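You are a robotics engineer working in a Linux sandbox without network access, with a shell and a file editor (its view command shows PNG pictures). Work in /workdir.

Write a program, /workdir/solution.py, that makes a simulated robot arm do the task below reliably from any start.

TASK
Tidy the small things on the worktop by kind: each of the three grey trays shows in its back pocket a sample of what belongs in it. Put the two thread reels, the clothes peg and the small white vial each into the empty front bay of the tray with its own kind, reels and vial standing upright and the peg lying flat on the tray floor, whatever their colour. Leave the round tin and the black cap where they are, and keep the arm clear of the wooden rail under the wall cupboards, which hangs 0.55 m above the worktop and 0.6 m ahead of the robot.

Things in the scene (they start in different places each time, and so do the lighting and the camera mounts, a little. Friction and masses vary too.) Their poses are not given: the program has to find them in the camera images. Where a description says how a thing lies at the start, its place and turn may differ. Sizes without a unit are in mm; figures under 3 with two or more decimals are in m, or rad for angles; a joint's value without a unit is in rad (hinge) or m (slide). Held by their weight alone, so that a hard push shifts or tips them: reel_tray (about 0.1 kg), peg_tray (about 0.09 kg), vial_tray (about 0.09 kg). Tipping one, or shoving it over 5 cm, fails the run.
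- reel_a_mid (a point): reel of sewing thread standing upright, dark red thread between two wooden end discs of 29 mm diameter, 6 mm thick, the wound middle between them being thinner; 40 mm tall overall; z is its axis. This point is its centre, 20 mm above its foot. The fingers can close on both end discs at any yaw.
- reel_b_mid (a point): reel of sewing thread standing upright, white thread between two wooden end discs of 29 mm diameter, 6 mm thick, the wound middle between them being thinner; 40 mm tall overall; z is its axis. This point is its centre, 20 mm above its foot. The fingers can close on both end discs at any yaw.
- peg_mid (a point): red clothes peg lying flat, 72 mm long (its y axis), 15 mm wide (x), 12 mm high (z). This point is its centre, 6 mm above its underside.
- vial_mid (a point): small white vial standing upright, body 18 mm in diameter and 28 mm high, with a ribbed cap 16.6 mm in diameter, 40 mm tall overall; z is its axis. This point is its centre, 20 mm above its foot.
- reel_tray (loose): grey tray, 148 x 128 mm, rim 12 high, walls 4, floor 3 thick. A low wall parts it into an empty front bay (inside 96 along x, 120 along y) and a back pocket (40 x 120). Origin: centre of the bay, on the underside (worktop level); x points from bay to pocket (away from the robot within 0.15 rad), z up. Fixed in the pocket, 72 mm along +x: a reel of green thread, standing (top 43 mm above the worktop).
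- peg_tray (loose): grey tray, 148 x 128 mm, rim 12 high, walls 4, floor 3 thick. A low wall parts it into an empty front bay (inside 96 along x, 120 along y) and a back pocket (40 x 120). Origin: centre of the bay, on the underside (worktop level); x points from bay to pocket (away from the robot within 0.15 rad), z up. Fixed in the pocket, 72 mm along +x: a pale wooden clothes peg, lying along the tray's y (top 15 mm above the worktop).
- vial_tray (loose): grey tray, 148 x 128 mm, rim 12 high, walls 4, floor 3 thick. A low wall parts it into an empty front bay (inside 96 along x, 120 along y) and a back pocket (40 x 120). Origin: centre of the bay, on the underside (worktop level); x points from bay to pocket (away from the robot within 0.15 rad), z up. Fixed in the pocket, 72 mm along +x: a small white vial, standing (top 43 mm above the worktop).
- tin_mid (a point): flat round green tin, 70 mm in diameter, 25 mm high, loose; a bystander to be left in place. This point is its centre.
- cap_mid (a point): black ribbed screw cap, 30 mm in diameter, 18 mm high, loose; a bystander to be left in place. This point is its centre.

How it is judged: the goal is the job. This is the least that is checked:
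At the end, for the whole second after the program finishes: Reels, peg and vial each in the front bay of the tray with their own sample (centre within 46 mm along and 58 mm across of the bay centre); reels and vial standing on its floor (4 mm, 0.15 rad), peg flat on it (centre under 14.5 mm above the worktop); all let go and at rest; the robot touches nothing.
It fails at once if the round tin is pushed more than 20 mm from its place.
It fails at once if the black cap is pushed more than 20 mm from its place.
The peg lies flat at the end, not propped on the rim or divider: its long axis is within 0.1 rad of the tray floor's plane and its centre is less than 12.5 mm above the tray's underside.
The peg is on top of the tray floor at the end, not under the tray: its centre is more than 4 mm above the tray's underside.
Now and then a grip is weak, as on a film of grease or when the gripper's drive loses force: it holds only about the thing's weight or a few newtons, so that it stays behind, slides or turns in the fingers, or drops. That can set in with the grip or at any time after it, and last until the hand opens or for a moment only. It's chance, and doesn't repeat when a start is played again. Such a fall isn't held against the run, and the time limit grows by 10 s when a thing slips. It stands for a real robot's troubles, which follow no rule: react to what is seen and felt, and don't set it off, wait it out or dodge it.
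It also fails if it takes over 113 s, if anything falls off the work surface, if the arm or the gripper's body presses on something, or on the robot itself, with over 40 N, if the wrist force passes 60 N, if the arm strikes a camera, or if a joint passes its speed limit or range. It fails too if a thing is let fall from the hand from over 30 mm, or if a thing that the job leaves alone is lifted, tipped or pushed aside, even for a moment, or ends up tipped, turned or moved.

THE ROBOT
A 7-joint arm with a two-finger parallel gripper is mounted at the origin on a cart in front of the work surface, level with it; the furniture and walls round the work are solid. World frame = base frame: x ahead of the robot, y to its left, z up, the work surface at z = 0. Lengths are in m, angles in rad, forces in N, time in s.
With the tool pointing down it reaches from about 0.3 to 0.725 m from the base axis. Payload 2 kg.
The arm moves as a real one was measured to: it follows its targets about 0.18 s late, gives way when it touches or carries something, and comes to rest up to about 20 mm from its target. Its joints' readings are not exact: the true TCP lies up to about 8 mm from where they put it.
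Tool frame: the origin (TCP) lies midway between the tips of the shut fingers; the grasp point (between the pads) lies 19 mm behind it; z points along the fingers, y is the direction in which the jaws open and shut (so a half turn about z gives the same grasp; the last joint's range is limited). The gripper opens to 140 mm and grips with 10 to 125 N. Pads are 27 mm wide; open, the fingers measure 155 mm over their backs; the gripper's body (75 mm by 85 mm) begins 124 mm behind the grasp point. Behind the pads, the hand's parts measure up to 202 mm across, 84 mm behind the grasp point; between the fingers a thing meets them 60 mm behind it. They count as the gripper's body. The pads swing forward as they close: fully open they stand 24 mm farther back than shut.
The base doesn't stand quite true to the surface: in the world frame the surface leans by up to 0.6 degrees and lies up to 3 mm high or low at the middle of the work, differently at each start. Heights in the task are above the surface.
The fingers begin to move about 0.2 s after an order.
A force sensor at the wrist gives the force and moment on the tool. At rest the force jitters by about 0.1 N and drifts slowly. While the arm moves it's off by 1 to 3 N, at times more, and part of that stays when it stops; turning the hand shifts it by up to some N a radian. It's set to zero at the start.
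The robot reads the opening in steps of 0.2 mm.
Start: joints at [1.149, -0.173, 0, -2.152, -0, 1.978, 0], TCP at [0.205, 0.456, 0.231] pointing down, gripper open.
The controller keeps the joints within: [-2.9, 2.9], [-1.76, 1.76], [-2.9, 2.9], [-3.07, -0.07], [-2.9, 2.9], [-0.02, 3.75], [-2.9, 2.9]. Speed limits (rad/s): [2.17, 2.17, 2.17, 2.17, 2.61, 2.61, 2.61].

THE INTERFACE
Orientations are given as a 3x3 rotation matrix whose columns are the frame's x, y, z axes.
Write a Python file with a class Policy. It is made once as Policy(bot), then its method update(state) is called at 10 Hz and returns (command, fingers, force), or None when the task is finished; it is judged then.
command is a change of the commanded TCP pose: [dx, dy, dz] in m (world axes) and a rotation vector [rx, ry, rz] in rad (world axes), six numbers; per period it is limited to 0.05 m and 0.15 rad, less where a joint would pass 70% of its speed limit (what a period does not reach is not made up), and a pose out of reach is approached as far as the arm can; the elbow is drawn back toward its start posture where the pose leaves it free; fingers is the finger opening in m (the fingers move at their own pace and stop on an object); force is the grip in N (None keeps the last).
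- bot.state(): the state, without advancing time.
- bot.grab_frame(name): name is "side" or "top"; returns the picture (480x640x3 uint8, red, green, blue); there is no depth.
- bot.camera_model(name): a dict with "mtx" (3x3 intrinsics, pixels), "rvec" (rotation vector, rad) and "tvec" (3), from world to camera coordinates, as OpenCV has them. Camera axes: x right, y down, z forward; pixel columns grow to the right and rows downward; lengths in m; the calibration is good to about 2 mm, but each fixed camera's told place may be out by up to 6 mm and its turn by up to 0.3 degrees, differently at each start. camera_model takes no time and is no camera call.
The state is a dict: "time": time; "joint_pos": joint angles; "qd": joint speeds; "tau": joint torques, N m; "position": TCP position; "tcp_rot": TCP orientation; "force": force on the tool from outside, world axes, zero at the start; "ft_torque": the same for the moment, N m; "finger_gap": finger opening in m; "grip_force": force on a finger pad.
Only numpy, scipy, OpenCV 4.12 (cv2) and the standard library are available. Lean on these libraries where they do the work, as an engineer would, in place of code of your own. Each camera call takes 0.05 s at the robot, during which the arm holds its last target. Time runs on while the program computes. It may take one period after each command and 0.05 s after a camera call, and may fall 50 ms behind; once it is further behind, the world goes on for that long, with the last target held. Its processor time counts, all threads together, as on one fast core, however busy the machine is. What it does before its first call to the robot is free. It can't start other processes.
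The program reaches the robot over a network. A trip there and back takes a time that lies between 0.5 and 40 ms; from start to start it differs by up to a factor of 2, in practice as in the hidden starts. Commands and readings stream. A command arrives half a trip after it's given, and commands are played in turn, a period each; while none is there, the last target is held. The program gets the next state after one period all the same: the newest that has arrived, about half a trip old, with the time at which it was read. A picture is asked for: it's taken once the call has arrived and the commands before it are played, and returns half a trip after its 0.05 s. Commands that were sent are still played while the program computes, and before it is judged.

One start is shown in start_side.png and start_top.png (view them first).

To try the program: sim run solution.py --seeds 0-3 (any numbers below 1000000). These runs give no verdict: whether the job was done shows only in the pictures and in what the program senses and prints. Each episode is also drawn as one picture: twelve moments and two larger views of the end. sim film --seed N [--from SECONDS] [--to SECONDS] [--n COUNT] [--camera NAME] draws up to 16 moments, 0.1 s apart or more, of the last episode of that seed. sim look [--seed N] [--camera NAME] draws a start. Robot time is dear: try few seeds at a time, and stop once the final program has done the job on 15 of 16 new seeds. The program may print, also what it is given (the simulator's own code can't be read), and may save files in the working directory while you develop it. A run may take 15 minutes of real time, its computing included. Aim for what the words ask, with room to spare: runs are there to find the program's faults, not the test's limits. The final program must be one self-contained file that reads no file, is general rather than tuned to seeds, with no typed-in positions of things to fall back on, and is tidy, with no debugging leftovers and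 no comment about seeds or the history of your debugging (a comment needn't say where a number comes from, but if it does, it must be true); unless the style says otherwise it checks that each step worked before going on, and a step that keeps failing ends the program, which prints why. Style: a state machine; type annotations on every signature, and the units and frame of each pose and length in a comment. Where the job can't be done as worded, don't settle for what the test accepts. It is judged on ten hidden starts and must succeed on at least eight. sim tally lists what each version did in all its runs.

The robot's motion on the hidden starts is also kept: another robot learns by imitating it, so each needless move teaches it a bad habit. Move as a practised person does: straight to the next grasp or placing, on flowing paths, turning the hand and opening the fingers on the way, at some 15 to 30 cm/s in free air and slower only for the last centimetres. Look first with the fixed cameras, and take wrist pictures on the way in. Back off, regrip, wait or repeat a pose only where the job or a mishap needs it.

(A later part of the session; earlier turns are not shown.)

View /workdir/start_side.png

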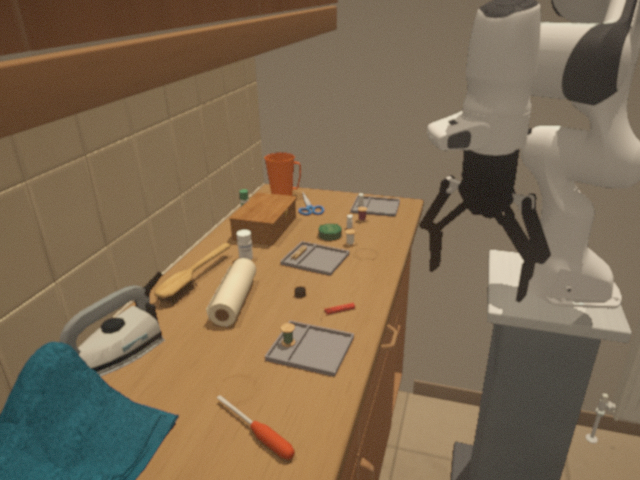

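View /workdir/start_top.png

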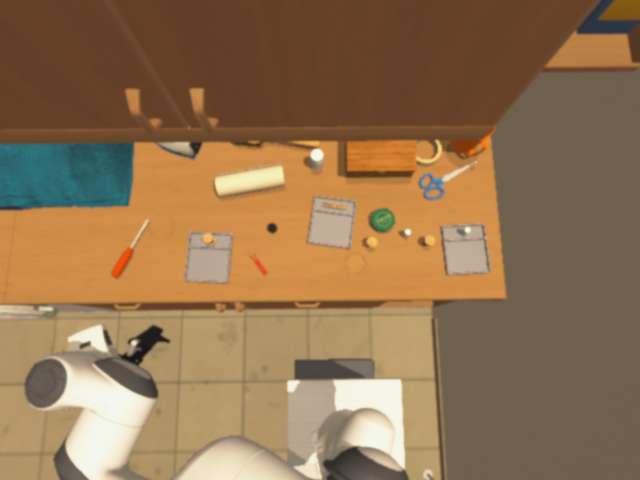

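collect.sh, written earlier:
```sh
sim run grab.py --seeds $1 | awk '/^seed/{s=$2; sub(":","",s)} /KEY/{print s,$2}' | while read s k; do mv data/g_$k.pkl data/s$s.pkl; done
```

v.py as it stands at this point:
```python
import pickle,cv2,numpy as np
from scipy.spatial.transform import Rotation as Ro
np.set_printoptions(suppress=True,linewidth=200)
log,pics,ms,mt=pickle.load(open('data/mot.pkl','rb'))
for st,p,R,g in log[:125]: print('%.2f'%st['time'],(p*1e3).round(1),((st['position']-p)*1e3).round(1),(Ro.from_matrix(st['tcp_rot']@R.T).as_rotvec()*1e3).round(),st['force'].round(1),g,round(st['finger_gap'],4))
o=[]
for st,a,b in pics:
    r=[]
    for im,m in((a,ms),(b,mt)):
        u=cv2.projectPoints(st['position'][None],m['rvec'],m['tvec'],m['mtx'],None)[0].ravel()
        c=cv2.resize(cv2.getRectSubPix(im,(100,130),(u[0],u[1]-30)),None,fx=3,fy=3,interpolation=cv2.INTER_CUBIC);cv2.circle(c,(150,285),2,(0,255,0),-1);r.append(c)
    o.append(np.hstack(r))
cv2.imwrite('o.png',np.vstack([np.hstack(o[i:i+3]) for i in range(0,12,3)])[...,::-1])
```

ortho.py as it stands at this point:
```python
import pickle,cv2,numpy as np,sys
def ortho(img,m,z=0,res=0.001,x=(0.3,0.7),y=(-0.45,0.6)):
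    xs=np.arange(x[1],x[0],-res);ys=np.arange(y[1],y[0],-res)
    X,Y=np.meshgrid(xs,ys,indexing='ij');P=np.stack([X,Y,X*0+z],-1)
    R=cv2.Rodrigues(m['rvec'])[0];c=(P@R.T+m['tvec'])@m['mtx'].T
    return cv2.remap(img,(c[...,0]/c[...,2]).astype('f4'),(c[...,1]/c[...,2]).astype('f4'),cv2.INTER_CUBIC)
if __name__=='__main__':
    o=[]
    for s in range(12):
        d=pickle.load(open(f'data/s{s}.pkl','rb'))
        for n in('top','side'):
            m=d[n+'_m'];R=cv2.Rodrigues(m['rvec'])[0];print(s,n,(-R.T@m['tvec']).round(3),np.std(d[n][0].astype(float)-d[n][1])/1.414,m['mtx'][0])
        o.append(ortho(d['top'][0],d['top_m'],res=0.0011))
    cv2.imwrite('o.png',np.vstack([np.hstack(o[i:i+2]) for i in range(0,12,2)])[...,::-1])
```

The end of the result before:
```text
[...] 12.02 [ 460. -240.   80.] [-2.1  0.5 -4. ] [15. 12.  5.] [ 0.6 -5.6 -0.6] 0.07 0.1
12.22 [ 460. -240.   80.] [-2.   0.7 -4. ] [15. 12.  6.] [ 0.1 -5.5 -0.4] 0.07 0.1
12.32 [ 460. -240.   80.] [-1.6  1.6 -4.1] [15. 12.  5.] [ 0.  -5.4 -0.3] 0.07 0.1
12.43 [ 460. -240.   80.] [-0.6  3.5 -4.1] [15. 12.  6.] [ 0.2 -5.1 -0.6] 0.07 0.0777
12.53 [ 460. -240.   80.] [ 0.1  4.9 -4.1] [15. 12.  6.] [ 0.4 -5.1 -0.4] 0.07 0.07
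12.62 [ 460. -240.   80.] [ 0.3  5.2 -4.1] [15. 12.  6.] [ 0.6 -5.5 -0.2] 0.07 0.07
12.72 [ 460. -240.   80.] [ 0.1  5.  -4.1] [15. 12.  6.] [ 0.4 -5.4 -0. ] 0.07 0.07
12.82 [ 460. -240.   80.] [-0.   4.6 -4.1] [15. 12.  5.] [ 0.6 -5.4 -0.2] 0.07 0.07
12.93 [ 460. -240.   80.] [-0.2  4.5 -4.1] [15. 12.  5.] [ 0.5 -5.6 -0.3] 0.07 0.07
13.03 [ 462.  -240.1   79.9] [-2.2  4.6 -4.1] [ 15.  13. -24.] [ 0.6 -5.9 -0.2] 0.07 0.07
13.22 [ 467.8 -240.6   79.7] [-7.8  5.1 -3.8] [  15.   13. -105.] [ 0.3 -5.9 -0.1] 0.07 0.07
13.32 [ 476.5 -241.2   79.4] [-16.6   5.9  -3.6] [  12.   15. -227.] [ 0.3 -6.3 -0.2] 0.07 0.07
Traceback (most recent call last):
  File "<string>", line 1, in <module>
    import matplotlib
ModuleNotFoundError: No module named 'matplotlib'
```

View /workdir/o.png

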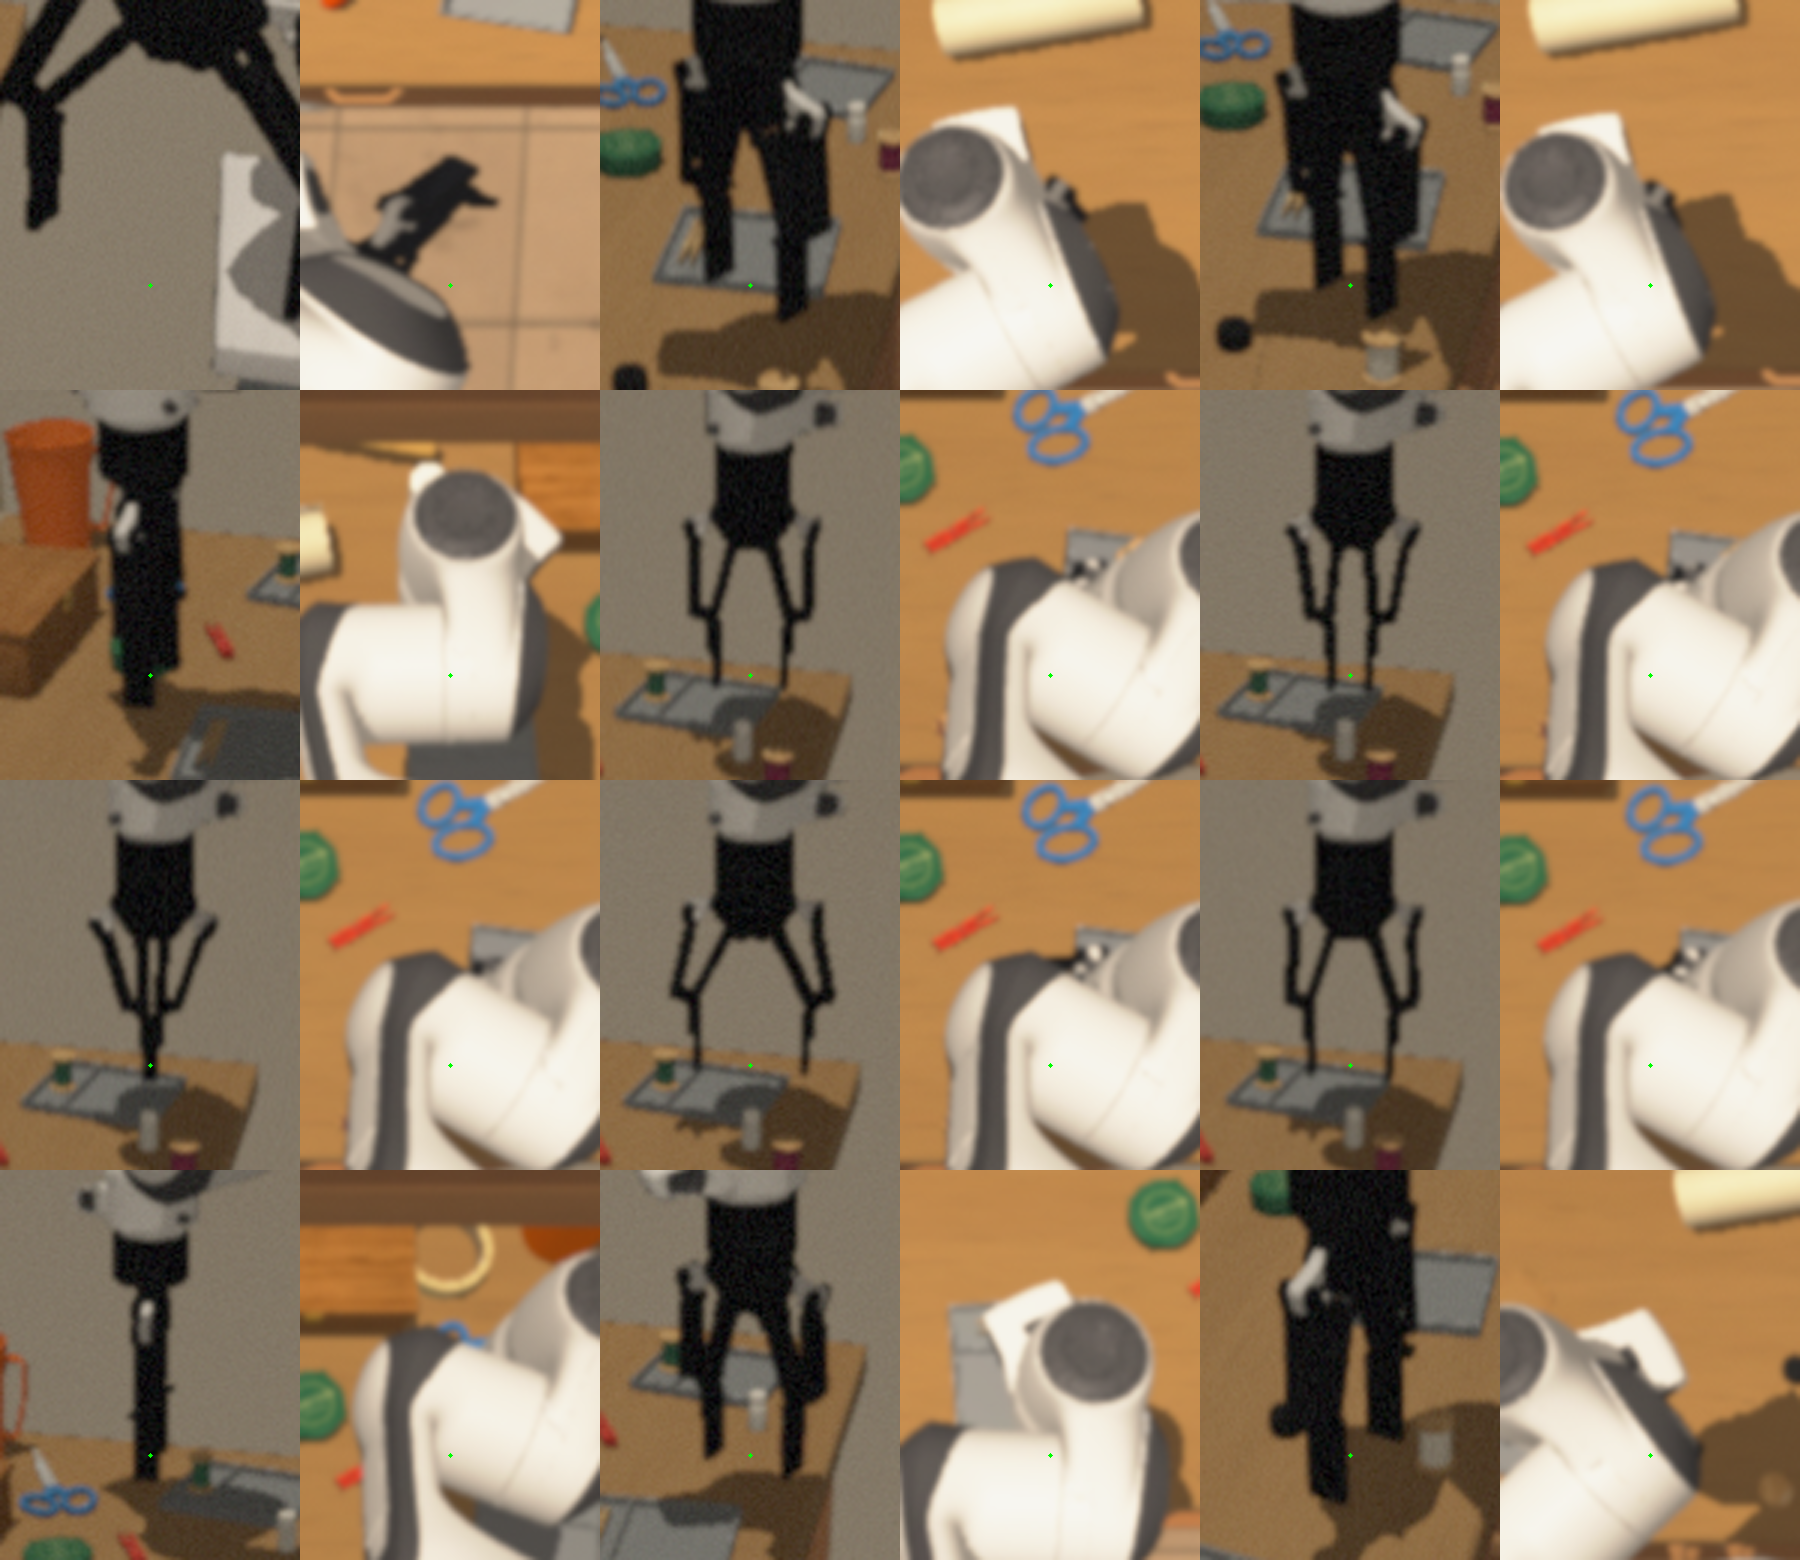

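```bash
cd /workdir; mkdir -p src; cat > src/a_geom.py <<'E'
"""Sort two thread reels, a clothes peg and a vial into the trays that show their kind.

Units: m, rad, N and s; picture coordinates are in pixels.
Frames:
  arm    the base frame, as the joint readings give it.
  world  the true base frame.
  map    x and y as the top camera's told model gives them, z the height above the
         worktop. Things are found and moves are planned in this frame; `Calibration`
         learns the small shift from it to the arm frame by watching the arm.
  tool   origin at the TCP, z along the fingers, y along the jaws' travel.
  tray   origin under the centre of the bay, x toward the pocket, z up.
"""
from __future__ import annotations

import itertools
from collections import deque
from collections.abc import Callable, Generator, Iterable
from enum import Enum, auto
from typing import Any, NamedTuple

import cv2
import numpy as np
from scipy import ndimage
from scipy.spatial.transform import Rotation, Slerp

Array = np.ndarray
Command = tuple[Array, float, float]  # pose change (m, rad; arm frame), opening (m), grip (N)

cv2.setNumThreads(1)

UP = np.array([0.0, 0.0, 1.0])
PERIOD = 0.1  # s


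# ---------------------------------------------------------------------------- geometry

class Pose(NamedTuple):
    """A position (m) and a 3x3 orientation; each use says in which frame."""
    pos: Array
    rot: Array

    def apply(self, points: Any) -> Array:
        """Points (m) from this pose's own frame into its parent frame."""
        return np.asarray(points) @ self.rot.T + self.pos

    def local(self, points: Any) -> Array:
        """Points (m) from the parent frame into this pose's own frame."""
        return (np.asarray(points) - self.pos) @ self.rot

    def raised(self, height: float) -> Pose:
        """The same pose, `height` (m) higher in the parent frame."""
        return Pose(self.pos + height * UP, self.rot)


def turn(vector: Array) -> Array:
    """Rotation matrix of a rotation vector (rad)."""
    return cv2.Rodrigues(np.asarray(vector, float))[0]


def turn_between(start: Array, end: Array) -> Array:
    """Rotation vector (rad, parent axes) that takes one orientation to another."""
    return Rotation.from_matrix(end @ start.T).as_rotvec()


def heading(yaw: float) -> Array:
    """Level unit vector, `yaw` (rad) from the x axis."""
    return np.array([np.cos(yaw), np.sin(yaw), 0.0])


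def bearing(vector: Array) -> float:
    """Angle (rad) of a vector from the x axis, seen from above."""
    return float(np.arctan2(vector[1], vector[0]))


def hand_rotation(yaw: float, lean: float = 0.0) -> Array:
    """Tool pointing down, its x axis along `yaw`, the wrist leaning that way by `lean` (rad)."""
    return turn(yaw * UP) @ turn(np.array([0.0, lean, 0.0])) @ np.diag([1.0, -1.0, -1.0])


def box(low: Iterable[float], high: Iterable[float]) -> Array:
    """The eight corners (m) of an axis-aligned box."""
    return np.array(list(itertools.product(*zip(low, high))))


def circle(radius: float, z: float, count: int = 24) -> Array:
    """Points (m) on a circle about the z axis."""
    angles = np.linspace(0.0, 2 * np.pi, count, endpoint=False)
    return np.c_[radius * np.cos(angles), radius * np.sin(angles), np.full(count, z)]


# ---------------------------------------------------------------------------- the robot's shape

# Modified Denavit-Hartenberg rows: a (m), d (m), alpha (rad). The last ends at the TCP.
LINKS = ((0.0, 0.333, 0.0), (0.0, 0.0, -np.pi / 2), (0.0, 0.316, np.pi / 2),
         (0.0825, 0.0, np.pi / 2), (-0.0825, 0.384, -np.pi / 2), (0.0, 0.0, np.pi / 2),
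         (0.088, 0.350866, np.pi / 2))
JOINT_LOW = np.array([-2.9, -1.76, -2.9, -3.07, -2.9, -0.02, -2.9])  # rad
JOINT_HIGH = np.array([2.9, 1.76, 2.9, -0.07, 2.9, 3.75, 2.9])  # rad
JOINT_SPEED = np.array([2.17, 2.17, 2.17, 2.17, 2.61, 2.61, 2.61])  # rad/s
PAD_HALF_WIDTH = 0.0135  # m
PAD_THICKNESS = 0.0075  # m
WRIST_DISC = circle(0.031, -0.431)  # m, tool frame: the dark cover on top of the wrist


def link_frames(joints: Array) -> Array:
    """4x4 frames (m, base frame) of the seven links at these joint angles (rad)."""
    frames, frame = [], np.eye(4)
    for (a, d, alpha), angle in zip(LINKS, joints):
        c, s, ca, sa = np.cos(angle), np.sin(angle), np.cos(alpha), np.sin(alpha)
        frame = frame @ np.array([[c, -s, 0, a], [s * ca, c * ca, -sa, -d * sa],
                                  [s * sa, c * sa, ca, d * ca], [0, 0, 0, 1]])
        frames.append(frame)
    return np.array(frames)


def jacobian(frames: Array, point: Array) -> Array:
    """6x7 motion (m, rad; base axes) per joint radian of a `point` (m) that moves with the hand."""
    axes = frames[:, :3, 2]
    return np.vstack([np.cross(axes, point - frames[:, :3, 3]).T, axes.T])


def pad_setback(gap: float) -> float:
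    """How far (m) the fingertips stand behind the TCP at an opening `gap` (m)."""
    return float(0.0999 - np.sqrt(0.1 ** 2 - (gap / 2 - 0.005) ** 2))


def finger_solids(gap: float) -> list[Array]:
    """Corners (m, tool frame) of the convex parts of both fingers at an opening `gap` (m)."""
    def bar(start: Array, end: Array, half_width: float, radius: float) -> Array:
        ring = circle(radius, 0.0, 8)[:, :2]
        side = np.vstack([start + ring, end + ring])
        return np.vstack([np.insert(side, 0, x, axis=1) for x in (-half_width, half_width)])

    tip = -pad_setback(gap)
    inner_root, outer_root = np.array([0.0127, -0.1713]), np.array([0.0306, -0.1778])  # y, z
    swing = np.array([gap / 2 - 0.005, 0.0999 + tip])
    knuckle = outer_root + 0.21 * swing + 0.26 * np.array([swing[1], -swing[0]])
    parts = [box((-PAD_HALF_WIDTH, gap / 2, tip - 0.066), (PAD_HALF_WIDTH, gap / 2 + PAD_THICKNESS, tip)),
             box((-PAD_HALF_WIDTH, gap / 2, tip - 0.066), (PAD_HALF_WIDTH, gap / 2 + 0.013, tip - 0.035)),
             bar(inner_root, inner_root + swing, 0.0175, 0.005),
             bar(inner_root + swing, outer_root + swing, PAD_HALF_WIDTH, 0.006),
             bar(knuckle, outer_root + swing, PAD_HALF_WIDTH, 0.006)]
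    return parts + [part * [1, -1, 1] for part in parts]


# ---------------------------------------------------------------------------- cameras

class Camera:
    """A fixed pinhole camera, as its model is told."""

    def __init__(self, model: dict[str, Any]) -> None:
        self.matrix = np.asarray(model["mtx"], float)
        self.rot = turn(np.ravel(model["rvec"]))
        self.centre = -self.rot.T @ np.ravel(model["tvec"])  # m, world frame

    def project(self, points: Array) -> Array:
        """Pixels of points (m, world frame)."""
        rays = (points - self.centre) @ (self.matrix @ self.rot).T
        return rays[..., :2] / rays[..., 2:]

    def at_height(self, points: Array, height: float) -> Array:
        """Points (m, world frame) slid along their lines of sight to z = `height` (m)."""
        rays = points - self.centre
        return self.centre + rays * (height - self.centre[2]) / rays[..., 2:]


def peak(score: Array) -> tuple[Array, float]:
    """Sub-pixel place (column, row) and value of a score picture's maximum."""
    _, best, _, (col, row) = cv2.minMaxLoc(score)
    place = np.array([col, row], float)
    if 0 < col < score.shape[1] - 1 and 0 < row < score.shape[0] - 1:
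        for axis, (a, b, c) in enumerate((score[row, col - 1:col + 2], score[row - 1:row + 2, col])):
            place[axis] += 0.5 * (c - a) / max(2 * b - a - c, 1e-9)
    return place, best


def edges(picture: Array) -> Array:
    """Two-channel gradient of a one-channel picture."""
    return np.dstack([cv2.Sobel(picture, cv2.CV_32F, 1, 0), cv2.Sobel(picture, cv2.CV_32F, 0, 1)])


def match_outline(feature: Array, shapes: list[Array], reach: int) -> tuple[Array, float]:
    """Shift (pixels, up to `reach`) that lays convex `shapes` (pixels) on a region where
    `feature` is high, and how well the edges then agree (at most 1; 0 if not found)."""
    corners = np.vstack(shapes)
    low = np.floor(corners.min(0)).astype(int) - 4
    size = np.ceil(corners.max(0)).astype(int) + 5 - low
    first, last = low - reach, low + size + reach
    if (first < 0).any() or (last > feature.shape[::-1]).any():
        return np.zeros(2), 0.0
    fine = 6
    canvas = np.zeros(size[::-1] * fine, np.uint8)
    for shape in shapes:
        outline = np.round((shape - low + 0.5) * fine - 0.5).astype(np.int32)
        cv2.fillConvexPoly(canvas, cv2.convexHull(outline), 255)
    template = cv2.resize(canvas, tuple(size), interpolation=cv2.INTER_AREA).astype(np.float32)
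    window = feature[first[1]:last[1], first[0]:last[0]].astype(np.float32)
    place, quality = peak(cv2.matchTemplate(edges(window), edges(cv2.GaussianBlur(template, (0, 0), 0.7)),
                                            cv2.TM_CCORR_NORMED))
    shift = place - reach
    return shift, quality if np.abs(shift).max() < reach else 0.0
E
cat > v.py <<'E'
import pickle,time
exec(open('src/a_geom.py').read())
np.set_printoptions(suppress=True,linewidth=200,precision=2)
log,pics,ms,mt=pickle.load(open('data/mot.pkl','rb'))
L=[(p,ms,mt) for p in pics]
for s in range(1,12):
    d=pickle.load(open(f'data/s{s}.pkl','rb'));L.append(((d['st'],d['side'][0],d['top'][0]),d['side_m'],d['top_m']))
o=[]
for (st,a,b),ms,mt in L:
    P=Pose(st['position'],st['tcp_rot']);r=[];out=[]
    for im,c,sol,cl in((a,Camera(ms),finger_solids(st['finger_gap']),110),(b,Camera(mt),[WRIST_DISC],255)):
        sh=[c.project(P.apply(x)) for x in sol]
        t=time.time();d,q=match_outline(-np.minimum(im.max(2),cl).astype('f4'),sh,12);out+=[d,round(q,2),round(time.time()-t,3)]
        u=np.vstack(sh).mean(0).round();K=4
        v=cv2.resize(cv2.getRectSubPix(im,(81,101),tuple(u)),None,fx=K,fy=K,interpolation=cv2.INTER_CUBIC)
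        m=np.zeros(v.shape[:2],'u1')
        for x in sh: cv2.fillConvexPoly(m,cv2.convexHull(((x+d-u+[40.5,50.5])*K-.5).round().astype('i4')),1)
        cv2.drawContours(v,cv2.findContours(m,cv2.RETR_LIST,1)[0],-1,(0,255,0),1);r.append(v)
    print(st['position'],*out);o.append(np.hstack(r))
cv2.imwrite('o.png',np.vstack([np.hstack(o[i:i+3]) for i in range(0,12,3)])[...,::-1])
E
python3 v.py
```

View /workdir/o.png

```text
[0.2  0.46 0.23] [1.03 6.65] 0.42 0.029 [ 1.89 -6.86] 0.72 0.013
[0.45 0.24 0.1 ] [2.59 3.25] 0.41 0.013 [ 1.42 -3.14] 0.81 0.013
[0.45 0.25 0.06] [2.44 2.91] 0.42 0.015 [ 1.47 -2.95] 0.83 0.011
[0.6  0.05 0.07] [-0.54  4.72] 0.41 0.016 [ 0.91 -1.41] 0.77 0.013
[ 0.45 -0.25  0.08] [-0.23  3.81] 0.64 0.015 [-0.29 -1.01] 0.82 0.014
[ 0.45 -0.24  0.07] [-0.15  2.93] 0.63 0.017 [-0.33 -0.96] 0.82 0.013
[ 0.46 -0.24  0.08] [-0.16  2.65] 0.61 0.014 [-0.2  -1.03] 0.83 0.016
[ 0.46 -0.24  0.08] [-0.11  4.43] 0.61 0.016 [-0.3  -1.05] 0.83 0.013
[ 0.46 -0.24  0.08] [-0.15  4.01] 0.61 0.014 [-0.24 -1.02] 0.83 0.013
[ 0.6  -0.25  0.07] [-0.23  4.33] 0.5 0.015 [ 0.07 -0.31] 0.75 0.014
[ 0.42 -0.    0.08] [0.41 3.49] 0.5 0.016 [ 0.77 -2.31] 0.81 0.014
[0.45 0.38 0.08] [3.24 4.51] 0.3 0.015 [ 2.1 -3.8] 0.82 0.013
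[0.2  0.46 0.23] [1.13 2.47] 0.4 0.021 [-0.51 -0.92] 0.7 0.014
[0.2  0.46 0.23] [-3.12  6.99] 0.39 0.018 [ 1.13 -5.07] 0.66 0.015
[0.2  0.46 0.23] [2.9  0.26] 0.45 0.016 [ 4.2  -2.85] 0.72 0.014
[0.2  0.46 0.23] [-0.28  4.08] 0.39 0.018 [ 2.93 -2.6 ] 0.65 0.017
[0.2  0.46 0.23] [2.17 2.1 ] 0.44 0.016 [ 3.82 -3.86] 0.67 0.013
[0.2  0.46 0.23] [1.9  3.14] 0.43 0.016 [ 3.01 -1.46] 0.67 0.015
[0.2  0.46 0.23] [1.14 2.82] 0.42 0.019 [0. 0.] 0.0 0.012
[0.2  0.46 0.23] [ 2.63 -1.41] 0.41 0.018 [ 3.   -3.44] 0.64 0.015
[0.2  0.46 0.23] [-2.22  8.15] 0.37 0.021 [ 2.14 -7.88] 0.69 0.015
[0.2  0.46 0.23] [0.34 5.04] 0.43 0.02 [ 2.24 -3.61] 0.76 0.015
[0.2  0.46 0.23] [-4.05  0.39] 0.36 0.021 [3.27 1.43] 0.68 0.014
```

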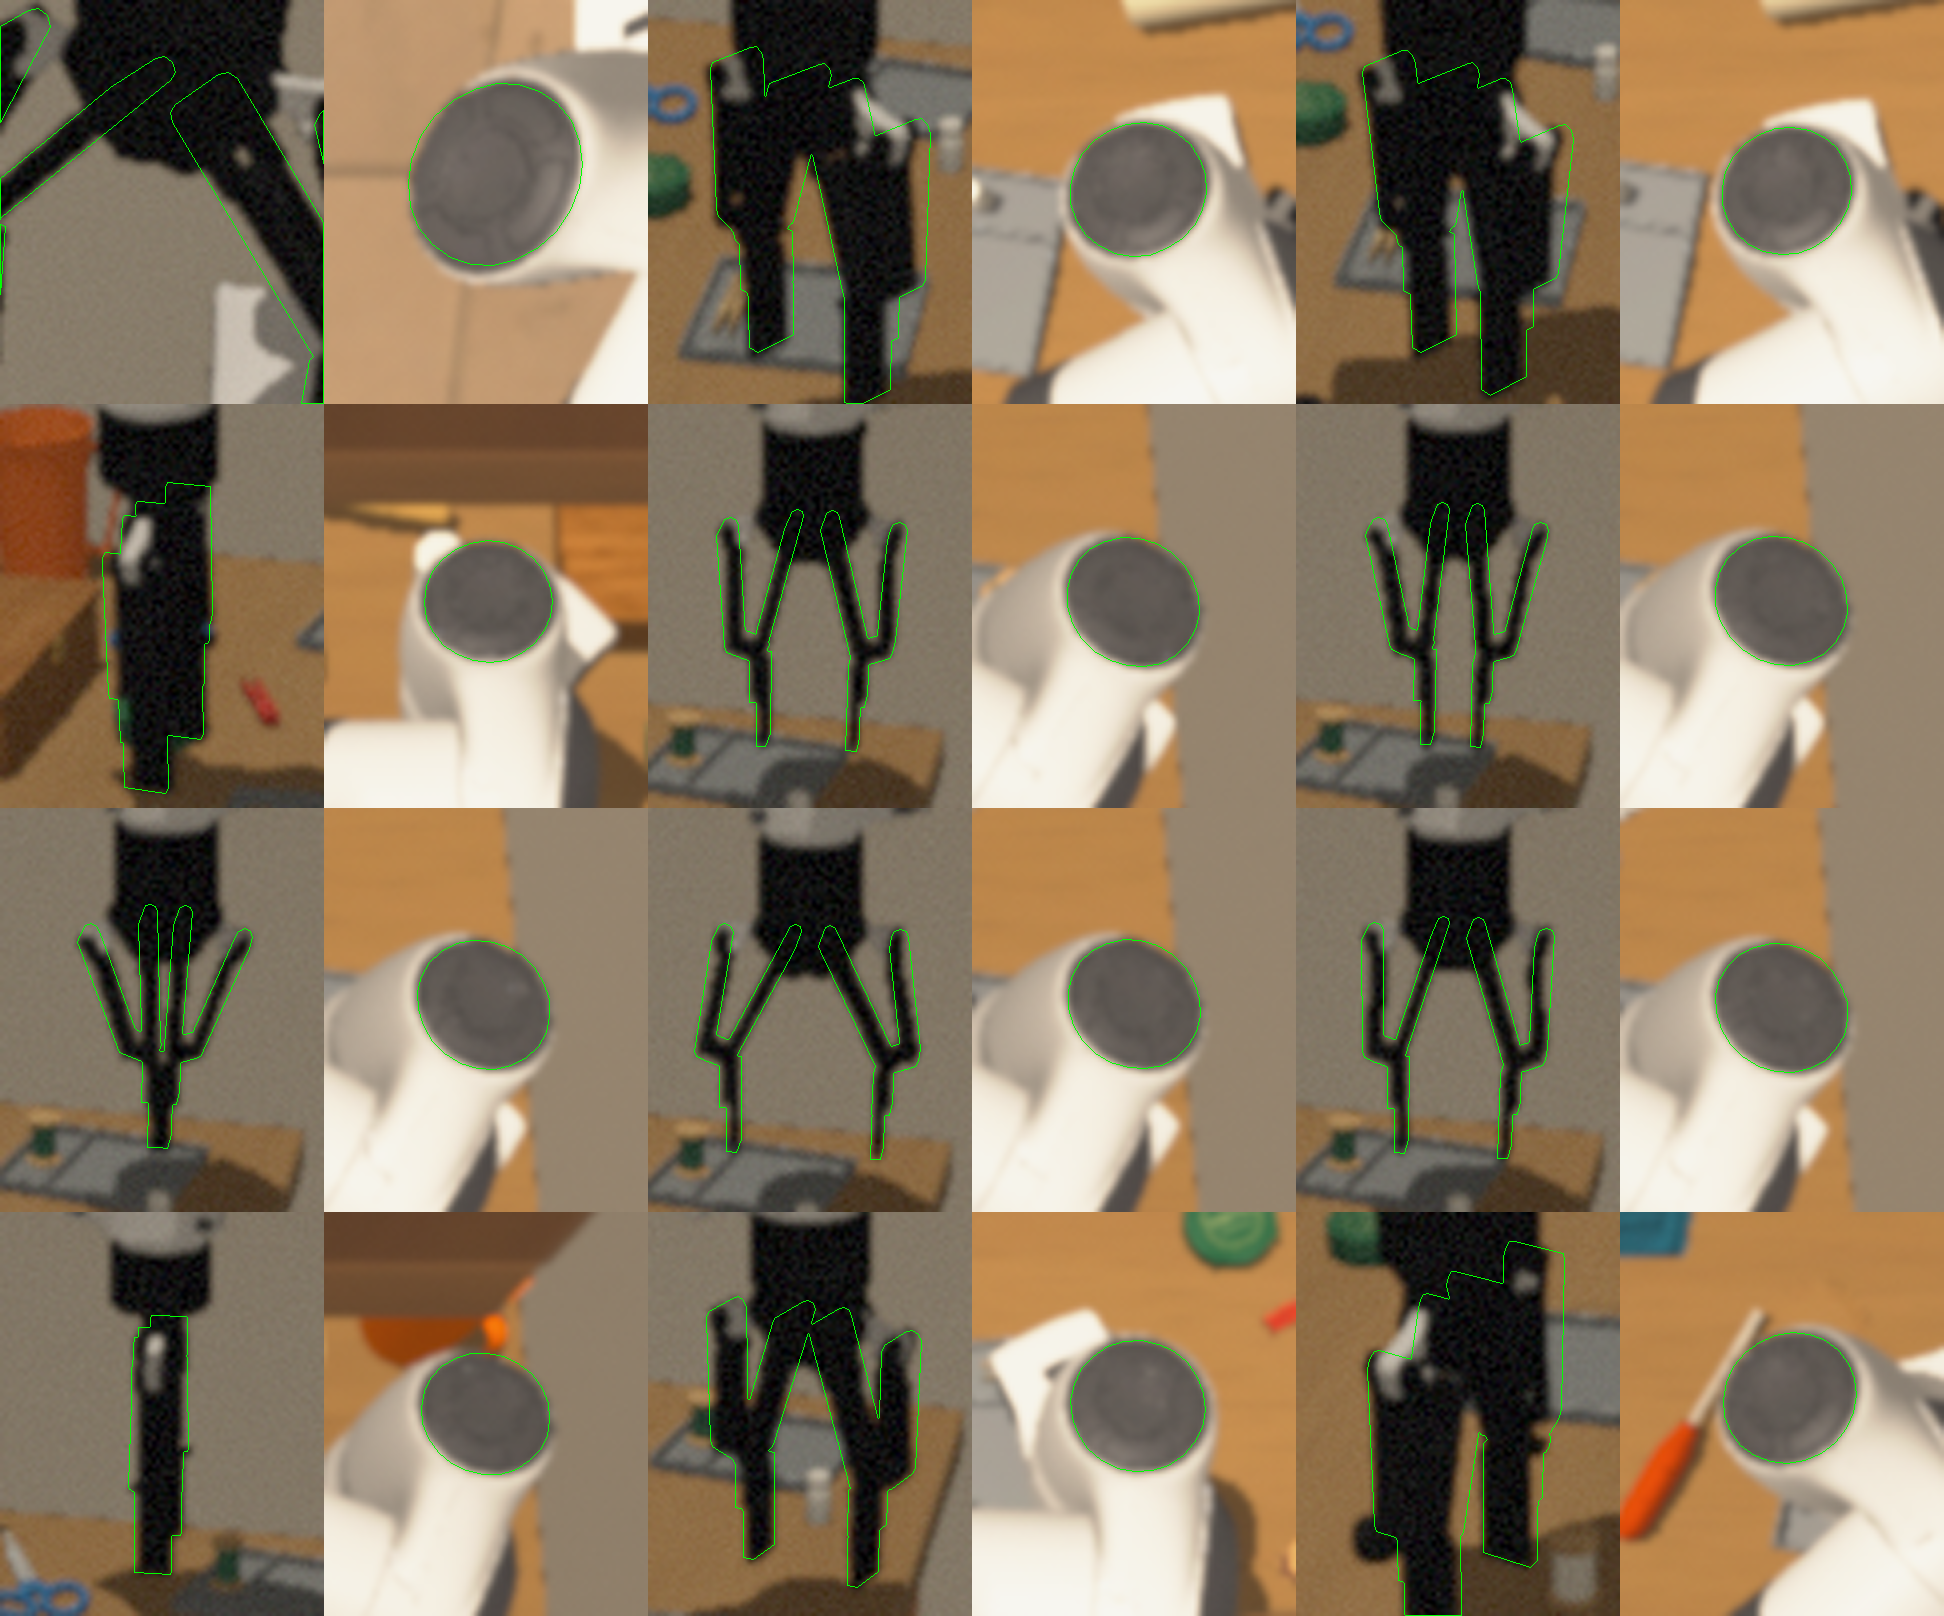

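```bash
cd /workdir; cat > fitf.py <<'E'
import pickle,time
exec(open('src/a_geom.py').read())
from scipy.optimize import minimize
np.set_printoptions(suppress=True,linewidth=200,precision=2)
log,pics,ms,mt=pickle.load(open('data/mot.pkl','rb'))
L=[(p[0],p[1],Camera(ms)) for p in pics]
for s in range(1,12):
    d=pickle.load(open(f'data/s{s}.pkl','rb'));L.append((d['st'],np.mean(d['side'],0),Camera(d['side_m'])))
L=[(st,-np.minimum(a.max(2),110).astype('f4'),c) for st,a,c in L]
names='pw pt t2 z2 iy iz oy oz k1 k2 iw ir ow orad pin'.split()
x0=np.array([13.5,7.5,13,35,12.7,-171.3,30.6,-177.8,21,26,17.5,5,13.5,6,0])
def sol(gap,x):
    pw,pt,t2,z2,iy,iz,oy,oz,k1,k2,iw,ir,ow,orad,pin=x/1000
    def bar(start,end,hw,r):
        ring=circle(r,0,8)[:,:2];side=np.vstack([start+ring,end+ring]);return np.vstack([np.insert(side,0,x,axis=1) for x in(-hw,hw)])
    tip=-pad_setback(gap);I=np.array([iy,iz]);O=np.array([oy,oz]);sw=np.array([gap/2-.005,.0999+tip]);kn=O+k1*10*sw+k2*10*np.array([sw[1],-sw[0]])
    parts=[box((-pw,gap/2+pin,tip-.066),(pw,gap/2+pt,tip)),np.vstack([box((-pw,gap/2+pin,tip-.066),(pw,gap/2+t2,tip-.055)),box((-pw,gap/2+pin,tip-.066),(pw,gap/2+pt,tip-z2))]),bar(I,I+sw,iw,ir),bar(I+sw,O+sw,ow,orad),bar(kn,O+sw,ow,orad)]
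    return parts+[p*[1,-1,1] for p in parts]+[box((-.03,-.03,-.2),(.03,.03,-.165))]
def ev(x,L):
    return [match_outline(f,[c.project(Pose(st['position'],st['tcp_rot']).apply(p)) for p in sol(st['finger_gap'],x)],11) for st,f,c in L]
x=x0.copy();f=lambda x:sum(q for d,q in ev(x,L[:15]));b=f(x)
for step in (3,2,2,1,1,1,.5,.5):
    for i in range(len(x)):
        for sg in(1,-1):
            while 1:
                y=x.copy();y[i]+=sg*step;v=f(y)
                if v>b:x,b=y,v
                else:break
    print(b,dict(zip(names,x.tolist())),flush=True)
for (d,q),l in zip(ev(x,L),L):print(d,round(q,2),l[0]['finger_gap'])
E
python3 fitf.py > fitf.log 2>&1 &
bash collect.sh 12-31; wait; cat fitf.log
```

```text
9.125312983989716 {'pw': 16.5, 'pt': 4.5, 't2': 10.0, 'z2': 11.0, 'iy': 12.7, 'iz': -174.3, 'oy': 27.6, 'oz': -180.8, 'k1': 21.0, 'k2': 23.0, 'iw': 11.5, 'ir': 5.0, 'ow': 10.5, 'orad': 6.0, 'pin': 3.0}
9.657229155302048 {'pw': 12.5, 'pt': 2.5, 't2': 10.0, 'z2': 1.0, 'iy': 12.7, 'iz': -174.3, 'oy': 29.6, 'oz': -180.8, 'k1': 19.0, 'k2': 23.0, 'iw': 11.5, 'ir': 5.0, 'ow': 8.5, 'orad': 6.0, 'pin': 3.0}
9.673570394515991 {'pw': 12.5, 'pt': 2.5, 't2': 10.0, 'z2': 1.0, 'iy': 12.7, 'iz': -174.3, 'oy': 29.6, 'oz': -180.8, 'k1': 21.0, 'k2': 23.0, 'iw': 11.5, 'ir': 5.0, 'ow': 8.5, 'orad': 6.0, 'pin': 3.0}
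9.816702663898468 {'pw': 12.5, 'pt': 2.5, 't2': 10.0, 'z2': 2.0, 'iy': 12.7, 'iz': -174.3, 'oy': 29.6, 'oz': -180.8, 'k1': 21.0, 'k2': 22.0, 'iw': 11.5, 'ir': 4.0, 'ow': 9.5, 'orad': 5.0, 'pin': 4.0}
9.931495934724808 {'pw': 11.5, 'pt': 1.5, 't2': 10.0, 'z2': 1.0, 'iy': 12.7, 'iz': -173.3, 'oy': 29.6, 'oz': -180.8, 'k1': 20.0, 'k2': 22.0, 'iw': 12.5, 'ir': 4.0, 'ow': 10.5, 'orad': 5.0, 'pin': 5.0}
9.939824253320694 {'pw': 11.5, 'pt': 1.5, 't2': 10.0, 'z2': 1.0, 'iy': 12.7, 'iz': -173.3, 'oy': 29.6, 'oz': -179.8, 'k1': 20.0, 'k2': 22.0, 'iw': 12.5, 'ir': 4.0, 'ow': 10.5, 'orad': 5.0, 'pin': 5.0}
9.946172088384628 {'pw': 11.5, 'pt': 1.5, 't2': 10.0, 'z2': 1.5, 'iy': 12.7, 'iz': -173.3, 'oy': 29.6, 'oz': -179.8, 'k1': 20.0, 'k2': 22.5, 'iw': 12.5, 'ir': 4.0, 'ow': 10.5, 'orad': 4.5, 'pin': 5.0}
9.953090518712997 {'pw': 11.5, 'pt': 1.5, 't2': 10.0, 'z2': 1.5, 'iy': 12.7, 'iz': -173.3, 'oy': 29.6, 'oz': -179.8, 'k1': 19.5, 'k2': 22.5, 'iw': 12.5, 'ir': 4.0, 'ow': 11.0, 'orad': 4.5, 'pin': 5.0}
[2.01 6.78] 0.62 0.140044
[1.21 5.19] 0.62 0.070022
[1.3  5.47] 0.58 0.049926
[-0.17 -4.31] 0.49 0.070022
[-0.16  4.93] 0.8 0.059974
[-0.09  4.86] 0.79 0.029987
[-0.12  4.75] 0.75 0.0
[-0.06  5.04] 0.78 0.100009
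[-0.09  4.91] 0.78 0.070022
[ 0.17 -5.12] 0.66 0.070022
[0.28 4.67] 0.7 0.070022
[1.81 5.3 ] 0.51 0.070022
[2.59 2.05] 0.64 0.140044
[-1.75  7.11] 0.62 0.140044
[2.8  1.09] 0.61 0.140044
[0.84 4.2 ] 0.61 0.140044
[3.04 2.23] 0.65 0.140044
[2.92 3.53] 0.63 0.140044
[2.11 3.06] 0.59 0.140044
[ 3.7  -1.42] 0.64 0.140044
[-0.84  8.19] 0.6 0.140044
[1.43 5.13] 0.62 0.140044
[-2.58  0.3 ] 0.59 0.140044
```

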